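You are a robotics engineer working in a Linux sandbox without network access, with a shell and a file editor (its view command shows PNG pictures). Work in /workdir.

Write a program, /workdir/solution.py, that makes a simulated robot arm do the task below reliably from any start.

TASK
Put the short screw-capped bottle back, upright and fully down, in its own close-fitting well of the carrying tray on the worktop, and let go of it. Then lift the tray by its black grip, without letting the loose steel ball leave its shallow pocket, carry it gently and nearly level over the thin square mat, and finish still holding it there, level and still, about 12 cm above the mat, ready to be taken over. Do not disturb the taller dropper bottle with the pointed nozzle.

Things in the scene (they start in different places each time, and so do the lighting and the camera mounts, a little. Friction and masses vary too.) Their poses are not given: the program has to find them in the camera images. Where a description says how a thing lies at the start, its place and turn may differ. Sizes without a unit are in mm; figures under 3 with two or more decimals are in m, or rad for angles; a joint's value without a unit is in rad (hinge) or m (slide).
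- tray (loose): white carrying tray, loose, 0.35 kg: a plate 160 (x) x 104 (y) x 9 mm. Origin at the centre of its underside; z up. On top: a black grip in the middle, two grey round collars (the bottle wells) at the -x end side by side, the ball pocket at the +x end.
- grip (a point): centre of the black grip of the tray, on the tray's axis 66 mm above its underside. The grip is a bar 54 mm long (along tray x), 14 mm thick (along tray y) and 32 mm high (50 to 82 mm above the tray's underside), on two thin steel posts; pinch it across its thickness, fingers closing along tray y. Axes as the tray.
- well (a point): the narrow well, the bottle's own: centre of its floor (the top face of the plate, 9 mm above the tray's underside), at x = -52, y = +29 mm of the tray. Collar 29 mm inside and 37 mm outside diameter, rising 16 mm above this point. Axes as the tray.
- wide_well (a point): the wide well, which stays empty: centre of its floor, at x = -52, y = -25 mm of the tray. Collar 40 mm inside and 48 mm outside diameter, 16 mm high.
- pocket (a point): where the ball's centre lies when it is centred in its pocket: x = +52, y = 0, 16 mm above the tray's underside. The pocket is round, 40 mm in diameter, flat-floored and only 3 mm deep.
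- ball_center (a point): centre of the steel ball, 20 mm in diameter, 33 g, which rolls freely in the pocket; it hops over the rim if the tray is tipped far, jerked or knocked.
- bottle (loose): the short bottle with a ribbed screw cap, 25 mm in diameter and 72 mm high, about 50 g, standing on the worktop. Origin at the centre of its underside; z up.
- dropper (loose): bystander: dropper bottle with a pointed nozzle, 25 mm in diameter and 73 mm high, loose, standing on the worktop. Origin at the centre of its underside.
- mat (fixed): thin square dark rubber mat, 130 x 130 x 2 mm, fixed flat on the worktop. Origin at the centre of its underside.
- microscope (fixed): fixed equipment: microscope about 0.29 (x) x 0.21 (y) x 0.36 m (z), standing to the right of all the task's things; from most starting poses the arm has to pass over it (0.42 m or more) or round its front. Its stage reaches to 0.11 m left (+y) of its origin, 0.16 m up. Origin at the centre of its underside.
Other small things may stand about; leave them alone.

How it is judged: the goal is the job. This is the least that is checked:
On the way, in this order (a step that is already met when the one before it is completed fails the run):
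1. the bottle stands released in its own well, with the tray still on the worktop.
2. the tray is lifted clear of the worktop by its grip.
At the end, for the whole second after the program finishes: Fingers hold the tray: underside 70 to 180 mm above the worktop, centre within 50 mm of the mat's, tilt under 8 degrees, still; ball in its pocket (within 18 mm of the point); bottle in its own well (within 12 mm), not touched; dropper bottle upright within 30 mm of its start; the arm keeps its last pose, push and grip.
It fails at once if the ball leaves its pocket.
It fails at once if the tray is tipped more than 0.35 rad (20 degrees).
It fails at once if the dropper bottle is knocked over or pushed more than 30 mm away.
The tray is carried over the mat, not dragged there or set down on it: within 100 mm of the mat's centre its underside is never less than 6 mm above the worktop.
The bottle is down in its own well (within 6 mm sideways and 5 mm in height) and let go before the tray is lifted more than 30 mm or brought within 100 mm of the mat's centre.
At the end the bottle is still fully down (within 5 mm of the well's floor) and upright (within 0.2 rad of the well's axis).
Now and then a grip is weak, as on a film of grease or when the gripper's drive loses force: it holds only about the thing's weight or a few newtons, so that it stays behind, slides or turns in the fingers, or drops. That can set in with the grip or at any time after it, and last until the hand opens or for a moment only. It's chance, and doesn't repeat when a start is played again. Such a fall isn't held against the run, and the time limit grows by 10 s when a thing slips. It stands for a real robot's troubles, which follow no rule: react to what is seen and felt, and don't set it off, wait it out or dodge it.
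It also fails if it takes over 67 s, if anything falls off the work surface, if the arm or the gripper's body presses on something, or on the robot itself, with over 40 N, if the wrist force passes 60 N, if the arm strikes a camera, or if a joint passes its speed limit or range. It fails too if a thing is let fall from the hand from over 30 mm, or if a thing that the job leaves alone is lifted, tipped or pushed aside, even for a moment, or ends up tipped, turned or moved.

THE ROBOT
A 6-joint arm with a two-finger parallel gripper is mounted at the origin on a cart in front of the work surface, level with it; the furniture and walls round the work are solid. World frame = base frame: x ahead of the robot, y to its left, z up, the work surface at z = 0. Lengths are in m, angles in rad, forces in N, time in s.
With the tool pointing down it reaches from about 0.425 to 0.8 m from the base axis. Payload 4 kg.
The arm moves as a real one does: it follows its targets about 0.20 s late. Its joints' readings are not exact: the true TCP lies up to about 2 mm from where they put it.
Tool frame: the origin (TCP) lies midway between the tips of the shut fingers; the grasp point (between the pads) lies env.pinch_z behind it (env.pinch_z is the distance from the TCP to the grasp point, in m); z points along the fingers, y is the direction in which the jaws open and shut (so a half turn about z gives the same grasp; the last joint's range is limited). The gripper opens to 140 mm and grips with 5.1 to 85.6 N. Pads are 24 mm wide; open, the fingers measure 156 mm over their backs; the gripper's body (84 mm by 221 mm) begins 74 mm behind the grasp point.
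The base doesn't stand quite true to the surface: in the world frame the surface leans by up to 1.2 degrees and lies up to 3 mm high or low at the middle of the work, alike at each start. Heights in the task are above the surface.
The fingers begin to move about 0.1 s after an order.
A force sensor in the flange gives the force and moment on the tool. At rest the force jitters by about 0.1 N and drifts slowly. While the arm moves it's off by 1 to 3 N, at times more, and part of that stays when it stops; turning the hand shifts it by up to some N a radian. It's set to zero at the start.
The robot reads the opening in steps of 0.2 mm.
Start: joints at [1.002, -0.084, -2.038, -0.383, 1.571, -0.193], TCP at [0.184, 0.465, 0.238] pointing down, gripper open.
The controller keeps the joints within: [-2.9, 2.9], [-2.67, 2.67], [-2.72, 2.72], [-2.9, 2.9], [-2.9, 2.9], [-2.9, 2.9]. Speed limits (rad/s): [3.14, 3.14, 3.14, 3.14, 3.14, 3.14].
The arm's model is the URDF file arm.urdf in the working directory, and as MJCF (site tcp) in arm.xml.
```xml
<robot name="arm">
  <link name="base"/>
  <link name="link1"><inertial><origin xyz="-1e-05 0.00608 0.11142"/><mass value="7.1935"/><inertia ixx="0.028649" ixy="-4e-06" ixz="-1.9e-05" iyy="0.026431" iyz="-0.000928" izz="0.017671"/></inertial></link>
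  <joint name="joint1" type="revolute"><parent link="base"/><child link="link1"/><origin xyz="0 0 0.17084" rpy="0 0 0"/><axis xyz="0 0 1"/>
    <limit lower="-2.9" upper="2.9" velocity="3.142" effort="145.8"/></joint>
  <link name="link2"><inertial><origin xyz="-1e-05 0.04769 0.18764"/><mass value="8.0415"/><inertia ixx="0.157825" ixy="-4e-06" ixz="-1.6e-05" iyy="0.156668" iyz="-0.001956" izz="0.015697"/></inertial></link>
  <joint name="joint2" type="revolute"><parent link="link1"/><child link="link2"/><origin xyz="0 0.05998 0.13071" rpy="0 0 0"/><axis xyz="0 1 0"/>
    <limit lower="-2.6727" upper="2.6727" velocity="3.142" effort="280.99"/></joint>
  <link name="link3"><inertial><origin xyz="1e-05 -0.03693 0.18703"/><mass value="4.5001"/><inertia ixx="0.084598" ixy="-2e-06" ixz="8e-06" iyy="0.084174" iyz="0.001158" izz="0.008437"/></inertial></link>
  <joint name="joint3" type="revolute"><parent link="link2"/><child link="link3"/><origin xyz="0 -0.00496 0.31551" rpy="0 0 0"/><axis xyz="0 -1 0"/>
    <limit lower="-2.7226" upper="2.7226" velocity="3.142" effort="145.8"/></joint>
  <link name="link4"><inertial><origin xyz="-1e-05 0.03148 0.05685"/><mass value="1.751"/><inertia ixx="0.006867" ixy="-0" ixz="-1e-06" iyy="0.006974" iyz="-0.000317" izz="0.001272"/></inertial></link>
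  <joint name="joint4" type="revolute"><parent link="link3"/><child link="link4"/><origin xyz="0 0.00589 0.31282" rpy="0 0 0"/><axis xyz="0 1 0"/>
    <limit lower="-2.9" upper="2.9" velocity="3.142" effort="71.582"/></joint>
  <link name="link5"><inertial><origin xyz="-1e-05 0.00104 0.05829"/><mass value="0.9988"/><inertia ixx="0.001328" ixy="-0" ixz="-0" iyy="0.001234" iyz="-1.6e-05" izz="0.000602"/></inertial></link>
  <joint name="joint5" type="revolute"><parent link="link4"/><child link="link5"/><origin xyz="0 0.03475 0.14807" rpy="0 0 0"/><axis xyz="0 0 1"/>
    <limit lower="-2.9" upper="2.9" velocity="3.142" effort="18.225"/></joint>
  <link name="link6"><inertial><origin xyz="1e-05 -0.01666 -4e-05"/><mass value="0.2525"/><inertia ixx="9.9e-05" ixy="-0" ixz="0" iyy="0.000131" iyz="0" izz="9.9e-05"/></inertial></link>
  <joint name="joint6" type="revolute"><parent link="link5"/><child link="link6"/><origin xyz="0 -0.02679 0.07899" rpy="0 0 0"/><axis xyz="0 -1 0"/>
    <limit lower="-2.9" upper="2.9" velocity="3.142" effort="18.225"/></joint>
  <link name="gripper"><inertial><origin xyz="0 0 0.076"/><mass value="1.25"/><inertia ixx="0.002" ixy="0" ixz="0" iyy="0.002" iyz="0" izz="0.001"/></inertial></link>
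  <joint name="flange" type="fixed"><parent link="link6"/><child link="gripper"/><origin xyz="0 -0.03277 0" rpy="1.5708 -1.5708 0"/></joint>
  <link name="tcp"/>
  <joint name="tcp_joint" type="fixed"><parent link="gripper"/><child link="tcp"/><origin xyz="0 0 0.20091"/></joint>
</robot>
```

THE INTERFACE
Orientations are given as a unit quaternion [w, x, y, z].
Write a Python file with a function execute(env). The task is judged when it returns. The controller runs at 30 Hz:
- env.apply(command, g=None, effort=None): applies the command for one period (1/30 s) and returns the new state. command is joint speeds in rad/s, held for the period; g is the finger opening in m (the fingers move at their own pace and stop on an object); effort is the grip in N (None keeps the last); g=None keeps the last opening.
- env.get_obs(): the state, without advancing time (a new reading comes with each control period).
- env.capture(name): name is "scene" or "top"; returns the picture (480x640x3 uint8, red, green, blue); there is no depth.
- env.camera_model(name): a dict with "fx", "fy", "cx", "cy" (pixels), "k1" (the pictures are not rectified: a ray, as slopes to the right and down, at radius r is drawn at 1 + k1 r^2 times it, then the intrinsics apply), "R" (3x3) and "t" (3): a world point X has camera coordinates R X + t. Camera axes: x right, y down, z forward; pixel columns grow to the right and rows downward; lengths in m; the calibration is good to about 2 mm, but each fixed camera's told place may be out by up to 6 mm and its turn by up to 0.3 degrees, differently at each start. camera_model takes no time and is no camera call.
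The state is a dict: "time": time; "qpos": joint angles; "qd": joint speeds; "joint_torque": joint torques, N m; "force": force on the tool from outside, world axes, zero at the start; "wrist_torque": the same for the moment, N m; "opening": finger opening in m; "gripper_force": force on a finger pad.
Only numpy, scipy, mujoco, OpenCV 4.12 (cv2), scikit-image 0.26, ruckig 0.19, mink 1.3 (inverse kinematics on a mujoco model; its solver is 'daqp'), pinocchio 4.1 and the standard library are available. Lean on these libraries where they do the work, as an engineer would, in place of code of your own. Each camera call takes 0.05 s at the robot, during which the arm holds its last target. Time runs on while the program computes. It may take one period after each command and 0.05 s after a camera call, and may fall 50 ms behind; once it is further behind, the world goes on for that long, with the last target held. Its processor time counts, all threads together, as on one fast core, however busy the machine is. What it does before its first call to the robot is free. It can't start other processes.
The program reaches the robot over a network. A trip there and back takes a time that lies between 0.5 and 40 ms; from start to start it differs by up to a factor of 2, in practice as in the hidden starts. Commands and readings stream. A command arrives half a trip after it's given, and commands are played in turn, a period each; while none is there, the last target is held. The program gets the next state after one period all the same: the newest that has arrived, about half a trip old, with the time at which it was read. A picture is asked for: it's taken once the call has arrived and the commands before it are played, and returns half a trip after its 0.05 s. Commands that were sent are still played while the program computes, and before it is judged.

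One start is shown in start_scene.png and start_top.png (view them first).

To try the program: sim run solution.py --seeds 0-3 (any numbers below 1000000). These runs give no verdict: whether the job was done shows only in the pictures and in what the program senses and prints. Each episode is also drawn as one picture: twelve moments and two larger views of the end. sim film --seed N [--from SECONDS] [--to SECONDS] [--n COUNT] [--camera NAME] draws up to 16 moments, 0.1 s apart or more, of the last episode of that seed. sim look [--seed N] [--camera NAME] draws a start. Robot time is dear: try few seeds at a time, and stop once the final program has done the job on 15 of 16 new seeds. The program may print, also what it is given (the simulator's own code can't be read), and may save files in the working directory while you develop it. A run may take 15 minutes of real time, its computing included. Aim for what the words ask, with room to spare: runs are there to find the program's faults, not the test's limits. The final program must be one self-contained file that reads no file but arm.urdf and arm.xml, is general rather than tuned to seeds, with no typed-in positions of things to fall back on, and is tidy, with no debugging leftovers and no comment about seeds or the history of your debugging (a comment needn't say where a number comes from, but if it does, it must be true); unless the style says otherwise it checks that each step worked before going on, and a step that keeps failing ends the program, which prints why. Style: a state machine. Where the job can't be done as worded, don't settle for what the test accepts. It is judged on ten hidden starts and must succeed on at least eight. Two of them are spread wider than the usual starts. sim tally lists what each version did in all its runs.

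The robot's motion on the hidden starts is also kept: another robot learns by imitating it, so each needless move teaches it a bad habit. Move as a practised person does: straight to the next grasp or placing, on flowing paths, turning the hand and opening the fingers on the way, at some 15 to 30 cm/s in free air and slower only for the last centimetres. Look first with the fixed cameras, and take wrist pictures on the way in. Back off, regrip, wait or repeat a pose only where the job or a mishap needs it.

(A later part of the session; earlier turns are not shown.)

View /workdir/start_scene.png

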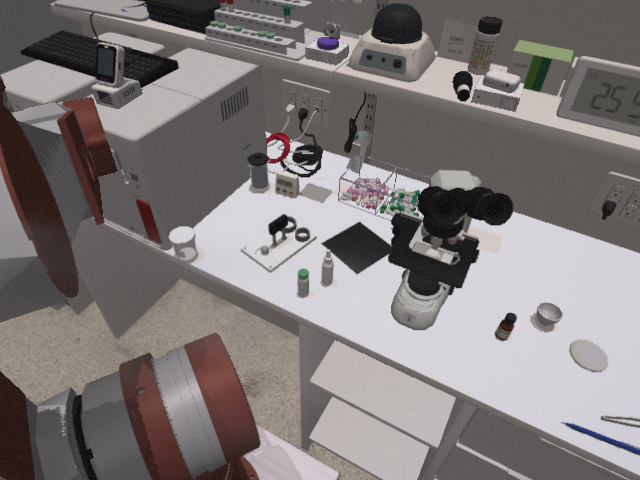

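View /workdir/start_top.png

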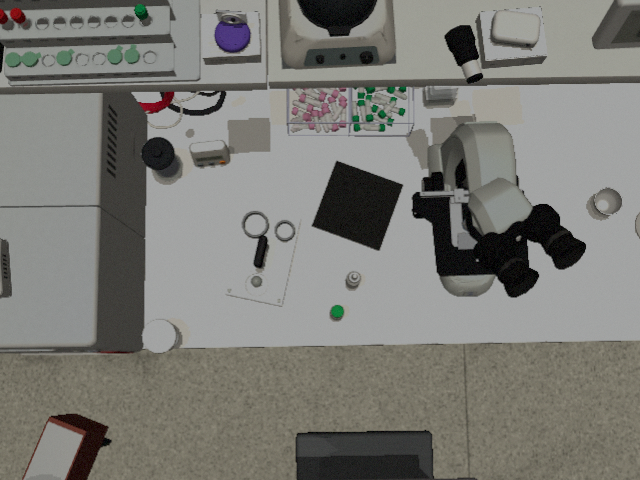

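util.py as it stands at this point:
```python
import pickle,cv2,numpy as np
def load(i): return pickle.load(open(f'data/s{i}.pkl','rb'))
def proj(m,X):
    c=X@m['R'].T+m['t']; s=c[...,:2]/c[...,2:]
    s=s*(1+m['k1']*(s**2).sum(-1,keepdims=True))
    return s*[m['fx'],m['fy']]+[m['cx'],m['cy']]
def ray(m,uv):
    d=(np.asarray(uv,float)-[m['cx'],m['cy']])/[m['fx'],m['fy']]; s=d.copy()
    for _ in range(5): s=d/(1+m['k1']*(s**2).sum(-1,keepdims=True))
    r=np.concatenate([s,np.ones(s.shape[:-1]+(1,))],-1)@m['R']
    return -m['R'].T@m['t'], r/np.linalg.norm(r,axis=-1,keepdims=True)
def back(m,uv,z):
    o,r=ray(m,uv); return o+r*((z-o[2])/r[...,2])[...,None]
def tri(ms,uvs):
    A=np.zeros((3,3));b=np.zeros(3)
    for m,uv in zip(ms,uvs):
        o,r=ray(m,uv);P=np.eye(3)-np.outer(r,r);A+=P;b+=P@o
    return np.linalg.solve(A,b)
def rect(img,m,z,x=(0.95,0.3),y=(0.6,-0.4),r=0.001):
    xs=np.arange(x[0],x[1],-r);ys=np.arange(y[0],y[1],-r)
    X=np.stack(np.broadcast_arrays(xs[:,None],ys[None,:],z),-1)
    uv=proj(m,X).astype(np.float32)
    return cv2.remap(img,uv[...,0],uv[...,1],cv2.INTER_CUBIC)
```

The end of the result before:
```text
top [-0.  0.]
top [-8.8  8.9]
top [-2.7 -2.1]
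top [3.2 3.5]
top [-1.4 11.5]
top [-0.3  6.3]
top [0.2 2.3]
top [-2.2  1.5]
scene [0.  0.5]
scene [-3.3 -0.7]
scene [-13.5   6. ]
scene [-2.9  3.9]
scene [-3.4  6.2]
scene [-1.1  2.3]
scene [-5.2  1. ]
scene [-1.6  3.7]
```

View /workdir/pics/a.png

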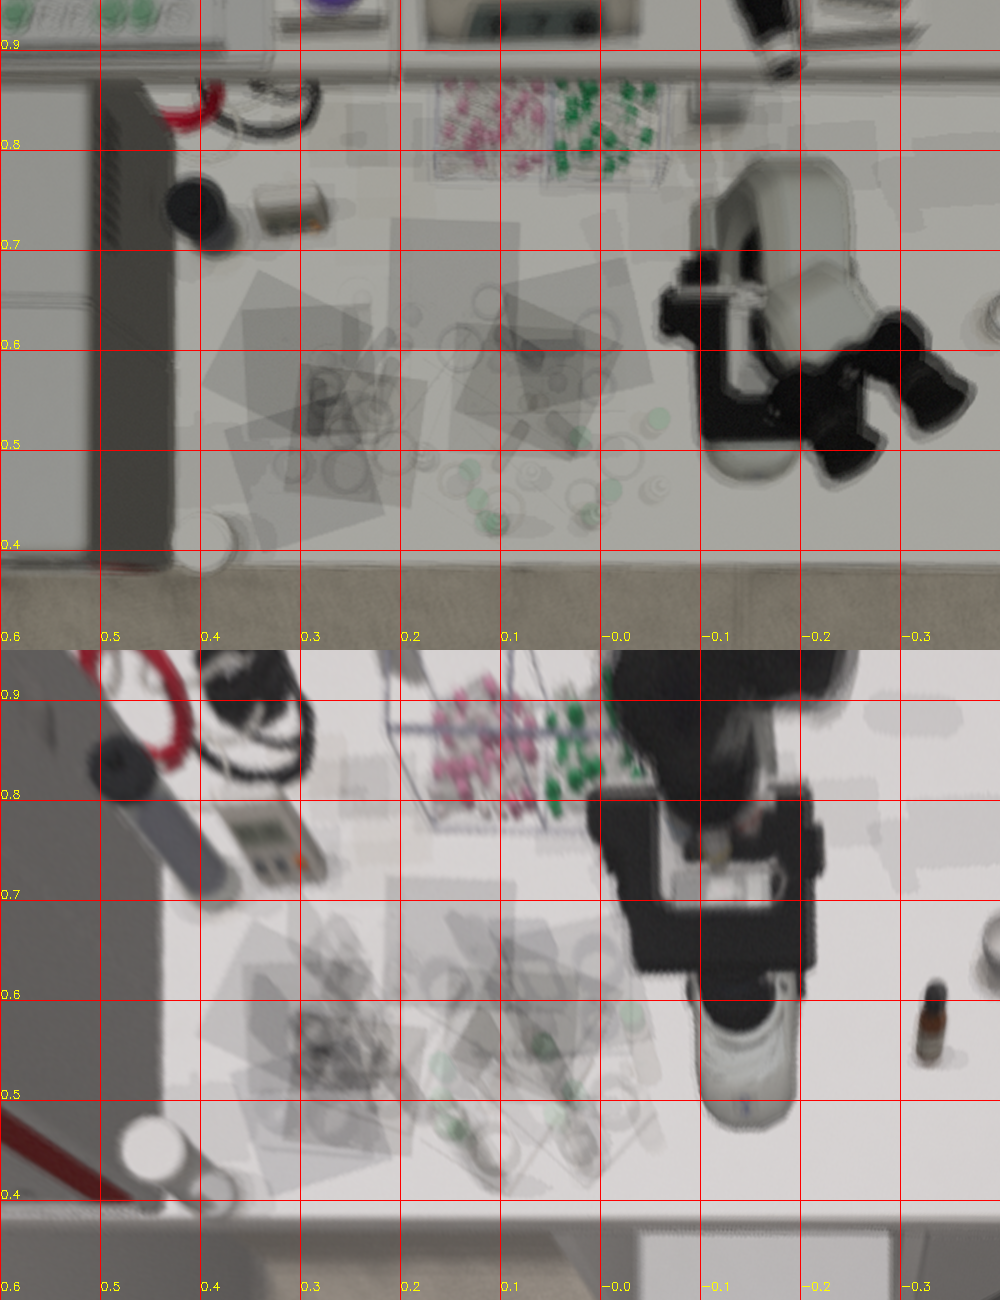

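```bash
cd /workdir; cat > t2.py <<'E'
from util import *
d=load(0)
cv2.imwrite('pics/a.png',cv2.resize(d['top'][...,::-1],None,fx=2.5,fy=2.5,interpolation=cv2.INTER_CUBIC))
cv2.imwrite('pics/b.png',cv2.resize(d['scene'][...,::-1],None,fx=2.5,fy=2.5,interpolation=cv2.INTER_CUBIC))
E
python t2.py
```

View /workdir/pics/a.png

View /workdir/pics/b.png

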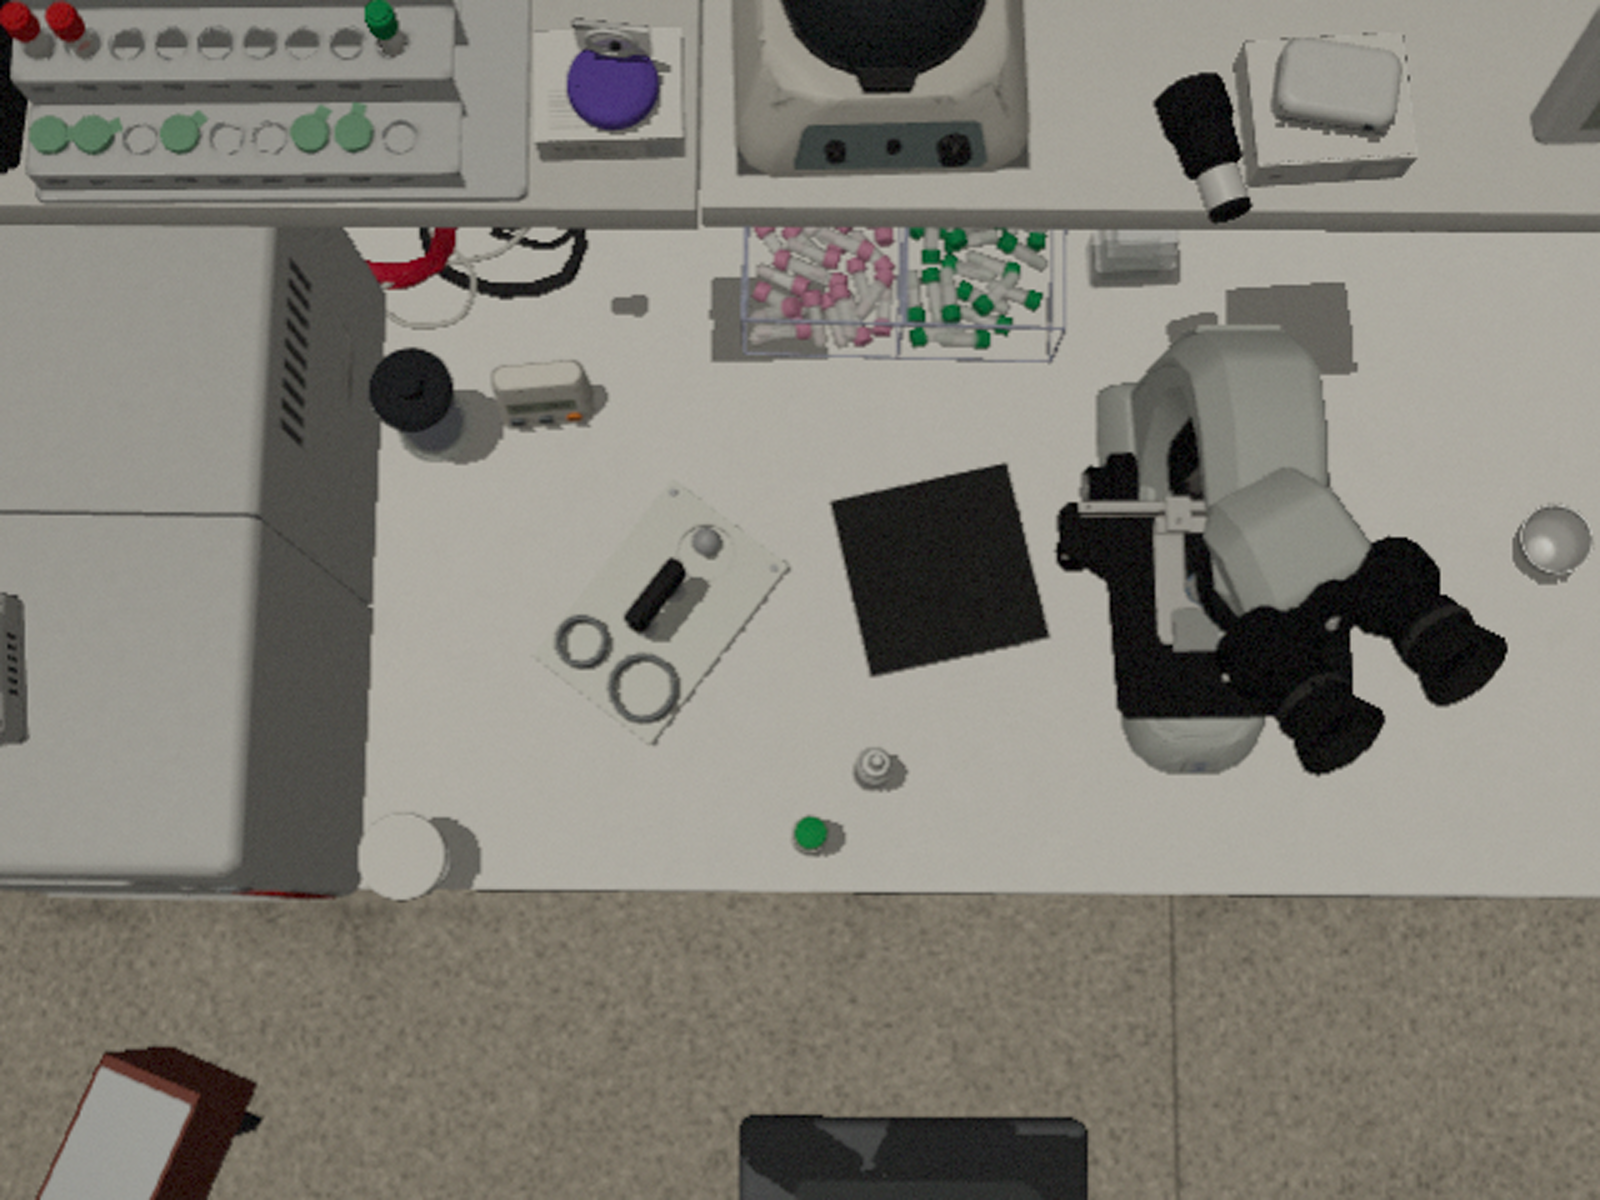

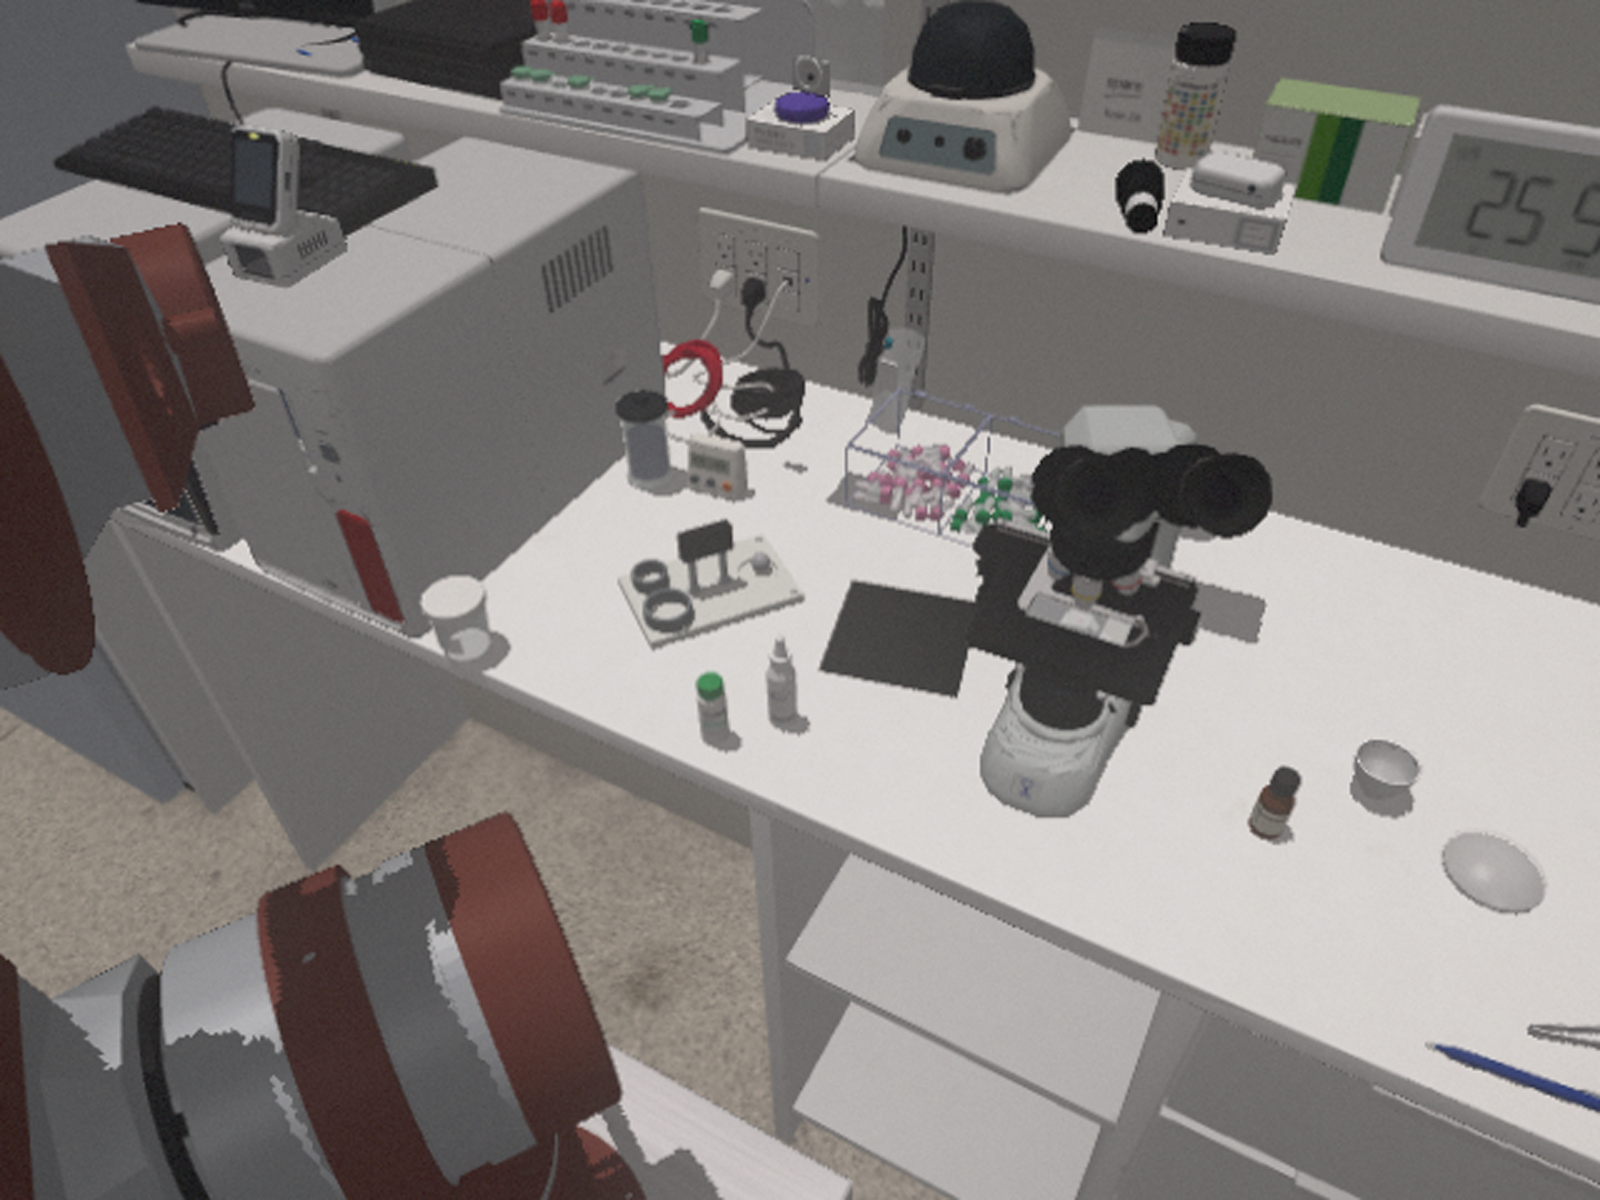

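```bash
cd /workdir; cat > t3.py <<'E'
from util import *
d=load(0);ms=[d['top_m'],d['scene_m']]
P={'shelf':((700,208),(820,177)),'inst front top':((238,872),(325,358)),'inst seam':((258,517),(492,260)),'stage fl':((1120,714),(970,648)),'stage rear l':((1085,470),(978,535)),
'eyepiece L':((1345,745),(1105,495)),'cup':((402,856),(454,597)),'jar':((411,390),(641,405)),'timer':((540,375),(716,445)),'cap':((811,832),(710,683)),'dropper':((876,761),(781,638)),'mat':((871,676),(821,669)),'mat2':((833,502),(853,582)),'mat3':((1049,636),(958,694)),'box':((742,322),(848,445)),'thing':((1229,208),(1140,218))}
for k,v in P.items():
    uv=[(np.array(a)+.5)/2.5-.5 for a in v];X=tri(ms,uv);print(k,X.round(3),[(proj(m,X)-u).round(1) for m,u in zip(ms,uv)])
E
python t3.py
cat > arm.py <<'E'
import numpy as np, mujoco
from scipy.spatial.transform import Rotation as Rot
M=mujoco.MjModel.from_xml_path('arm.xml');Dd=mujoco.MjData(M)
def fk(q):
    Dd.qpos[:]=q;mujoco.mj_kinematics(M,Dd);return Dd.site_xpos[0].copy(),Dd.site_xmat[0].reshape(3,3).copy()
def ik(p,R,q):
    q=q.copy();J=np.zeros((6,6))
    for _ in range(30):
        a,B=fk(q);e=np.r_[p-a,Rot.from_matrix(R@B.T).as_rotvec()]
        if np.abs(e).max()<1e-6:break
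        mujoco.mj_comPos(M,Dd);mujoco.mj_jacSite(M,Dd,J[:3],J[3:],0);q+=np.clip(np.linalg.solve(J,e),-.3,.3)
    return q
def down(y): return Rot.from_euler('z',y).as_matrix()@np.diag([1.,-1,-1])
E
python -c "
from arm import *
q=np.array([1.002, -0.084, -2.038, -0.383, 1.571, -0.193]);p,R=fk(q);print(p,R,np.arctan2(R[1,0],R[0,0]))
for P in ([.42,.1,.05],[.42,-.05,.05],[.40,.0,.05],[.68,.3,.2],[.72,.3,.2]):
  for y in (0,np.pi): print(P,y,ik(np.array(P),down(y),q).round(2))
"
```

```text
shelf [0.74  0.176 0.371] [array([ 0.7, -0.4]), array([-0.5,  0.1])]
inst front top [0.388 0.423 0.316] [array([-0.5,  0.6]), array([ 0.5, -0. ])]
inst seam [0.583 0.422 0.313] [array([-0.2,  0.2]), array([ 0.2, -0. ])]
stage fl [ 0.498 -0.082  0.132] [array([ 0.7, -0.4]), array([-0.6,  0.1])]
stage rear l [ 0.648 -0.048  0.129] [array([-9. ,  5.4]), array([ 7.5, -1.7])]
eyepiece L [ 0.457 -0.167  0.337] [array([ 1.2, -0.5]), array([-1.2,  0.2])]
cup [0.409 0.386 0.063] [array([-0.4,  0.4]), array([ 0.4, -0.1])]
jar [0.719 0.385 0.095] [array([-0.5,  0.4]), array([ 0.4, -0.1])]
timer [0.741 0.305 0.054] [array([-1. ,  0.8]), array([ 0.8, -0.1])]
cap [0.425 0.116 0.064] [array([-0.5,  0.4]), array([ 0.5, -0.1])]
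dropper [0.47  0.072 0.097] [array([ 0.2, -0.2]), array([-0.2,  0. ])]
mat [ 0.54   0.072 -0.004] [array([ 0.1, -0. ]), array([-0.1,  0. ])]
mat2 [ 0.665  0.1   -0.004] [array([-0.5,  0.3]), array([ 0.4, -0.1])]
mat3 [ 0.569 -0.054 -0.003] [array([ 0.1, -0.1]), array([-0.1,  0. ])]
box [0.773 0.162 0.078] [array([ 0.2, -0.1]), array([-0.1,  0. ])]
thing [ 0.733 -0.102  0.39 ] [array([ 0.2, -0.1]), array([-0.1,  0. ])]
[0.18363846 0.46496443 0.23846987] [[ 3.67016815e-01  9.30214264e-01 -2.84723816e-04]
 [ 9.30214294e-01 -3.67016845e-01 -6.05545953e-05]
 [-1.60827185e-04 -2.42629608e-04 -9.99999958e-01]] 1.194996325268853
[0.42, 0.1, 0.05] 0 [ 0.01  0.28 -2.51 -1.22  1.57  0.01]
[0.42, 0.1, 0.05] 3.141592653589793 [ 0.01  0.28 -2.51 -1.22  1.57 -3.13]
[0.42, -0.05, 0.05] 0 [-0.35  0.26 -2.54 -1.24  1.57 -0.35]
[0.42, -0.05, 0.05] 3.141592653589793 [-0.35  0.26 -2.54 -1.24  1.57 -3.49]
[0.4, 0.0, 0.05] 0 [-0.24  0.22 -2.62 -1.27  1.57 -0.24]
[0.4, 0.0, 0.05] 3.141592653589793 [-0.24  0.22 -2.62 -1.27  1.57 -3.38]
[0.68, 0.3, 0.2] 0 [ 0.29  0.72 -1.11 -0.26  1.57  0.29]
[0.68, 0.3, 0.2] 3.141592653589793 [ 0.29  0.72 -1.11 -0.26  1.57 -2.86]
[0.72, 0.3, 0.2] 0 [ 0.27  0.85 -0.87 -0.15  1.57  0.27]
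[0.72, 0.3, 0.2] 3.141592653589793 [ 0.27  0.85 -0.87 -0.15  1.57 -2.87]
```

```bash
cd /workdir; cat > probe_base.py <<'E'
import pickle
class B:
    def __init__(s,env):
        s.env=env;s.o=env.get_obs();s.q=s.o['qpos'].copy();s.p,R=fk(s.q);s.yaw=np.arctan2(R[1,0],R[0,0]);s.log=[];s.pics=[]
    def step(s,p,yaw,g=None,e=None):
        q=ik(p,down(yaw),s.q);s.o=s.env.apply((q-s.q)*30,g,e);s.q=q;s.p=p;s.yaw=yaw;s.log.append((q,s.o))
    def move(s,p,yaw=None,T=1.5,g=None,e=None):
        p=np.array(p,float);p0=s.p;y0=s.yaw;yaw=y0 if yaw is None else yaw;n=int(T*30)
        for i in range(1,n+1):
            u=i/n;u=u**3*(10-15*u+6*u*u);s.step(p0+(p-p0)*u,y0+(yaw-y0)*u,g,e)
    def wait(s,T,g=None,e=None): s.move(s.p,None,T,g,e)
    def snap(s):
        s.pics.append(dict(obs=s.o,top=s.env.capture('top'),scene=s.env.capture('scene'),top_m=s.env.camera_model('top'),scene_m=s.env.camera_model('scene')))
    def touch(s,x,y,yaw):
        s.move([x,y,.14],yaw,1.2,g=0.);s.move([x,y,.012],yaw,1.);s.wait(.3);f0=s.o['force'][2]
        while s.o['force'][2]-f0<3 and s.p[2]>-.015: s.step(s.p-[0,0,.008/30],yaw)
        print('touch',fk(s.o['qpos'])[0].round(4),s.p.round(4),s.o['force'].round(2));s.wait(.4);print('   ',fk(s.o['qpos'])[0].round(4),s.o['force'].round(2));s.snap()
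        s.move([x,y,.14],yaw,.8)
E
cat arm.py probe_base.py > p1.py; cat >> p1.py <<'E'
def execute(env):
    b=B(env);b.snap()
    b.move([.33,.22,.2],.5,1.5);b.wait(.5);b.snap()
    b.move([.43,.24,.11],.5,1.);b.wait(.5);b.snap()
    b.wait(1.5,g=.05);b.snap()
    b.move(b.p,-.3,1.);b.wait(.5);b.snap()
    b.move(b.p,1.3,1.3);b.wait(.5);b.snap()
    b.touch(.42,.25,1.57)
    b.touch(.43,-.02,1.57)
    b.touch(.69,.13,0)
    b.touch(.60,.33,1.57)
    pickle.dump((b.log,b.pics),open('data/p1.pkl','wb'))
E
sim run p1.py --seeds 0; ls pics
```

```text
seed 0: ran (33.17 s)
  peaks (forces smoothed over 0.04 s; joint_speed as a share of its limit): {'wrist_N': 52.48, 'joint_speed': 0.87}
  printed:
    touch [ 0.4212  0.2505 -0.0012] [ 0.42   0.25  -0.004] [-8.01 -1.74  6.37]
        [ 0.4213  0.2505 -0.0013] [-30.37 -11.73  37.85]
    touch [ 0.4313 -0.0203 -0.002 ] [ 0.43   -0.02   -0.0048] [-8.89  1.36  8.02]
        [ 0.4313 -0.0204 -0.0021] [-32.02   6.89  43.18]
    touch [ 0.6913  0.1301 -0.    ] [ 0.69    0.13   -0.0027] [ 1.23 -6.81  7.41]
        [ 0.6918  0.1303 -0.    ] [-5.2  -7.81 13.12]
    touch [0.6012 0.3305 0.    ] [ 0.6     0.33   -0.0027] [-8.47 -2.21  7.44]
        [0.6017 0.3308 0.    ] [-14.42  -4.67  13.97]
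seed 0 drawn, picture: /workdir/pics/film_9_0.png
1 run
a.png
b.png
film_9_0.png
look_1.png
look_2.png
look_3.png
m_scene0.png
m_scene1.png
m_top0.png
m_top1.png
```

View /workdir/pics/film_9_0.png

```bash
cd /workdir; cat > t4.py <<'E'
from util import *
from arm import *
log,pics=pickle.load(open('data/p1.pkl','rb'))
ims=[]
for p in pics[1:]:
    t,R=fk(p['obs']['qpos']);uv=proj(p['scene_m'],t);print(t.round(3),p['obs']['opening'])
    x0,y0=int(uv[0])-75,int(uv[1])-110
    im=cv2.resize(p['scene'][y0:y0+150,x0:x0+150,::-1],None,fx=4,fy=4,interpolation=cv2.INTER_CUBIC)
    for s in (-1,1):
        u=(proj(p['scene_m'],t+R[:,1]*s*p['obs']['opening']/2)-[x0,y0]+.5)*4-.5
        cv2.circle(im,tuple(int(a) for a in u),2,(0,255,255),-1)
    ims.append(im)
cv2.imwrite('pics/a.png',np.vstack([np.hstack(ims[i:i+3]) for i in (0,3,6)]))
cv2.imwrite('pics/b.png',np.vstack([np.hstack([pics[i][n][...,::-1] for i in (1,2,7)]) for n in ('top','scene')]))
E
python t4.py; python -c "import matplotlib; print(matplotlib.__version__)"
```

View /workdir/pics/a.png

View /workdir/pics/b.png

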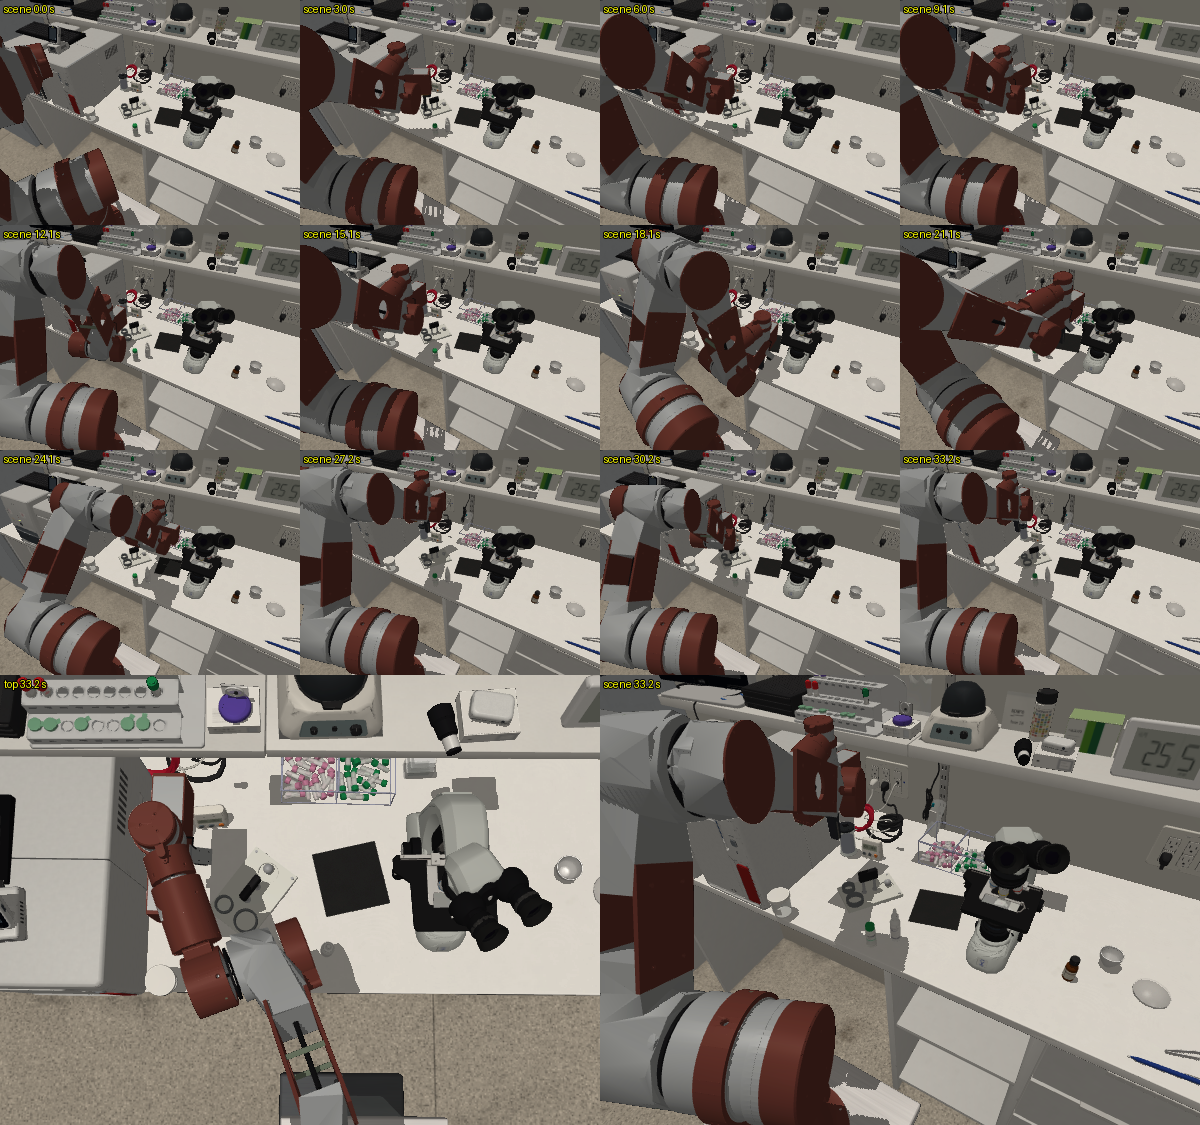

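```text
[0.331 0.221 0.201] 0.14041499999999998
[0.431 0.24  0.111] 0.14041499999999998
[0.431 0.24  0.111] 0.04995
[0.431 0.24  0.111] 0.04995
[0.431 0.24  0.111] 0.04995
[ 0.421  0.25  -0.001] 0.00037
[ 0.431 -0.02  -0.002] 0.00037
[ 0.692  0.13  -0.   ] 0.00037
[0.602 0.331 0.   ] 0.00037
Traceback (most recent call last):
  File "<string>", line 1, in <module>
    import matplotlib; print(matplotlib.__version__)
    ^^^^^^^^^^^^^^^^^
ModuleNotFoundError: No module named 'matplotlib'
```

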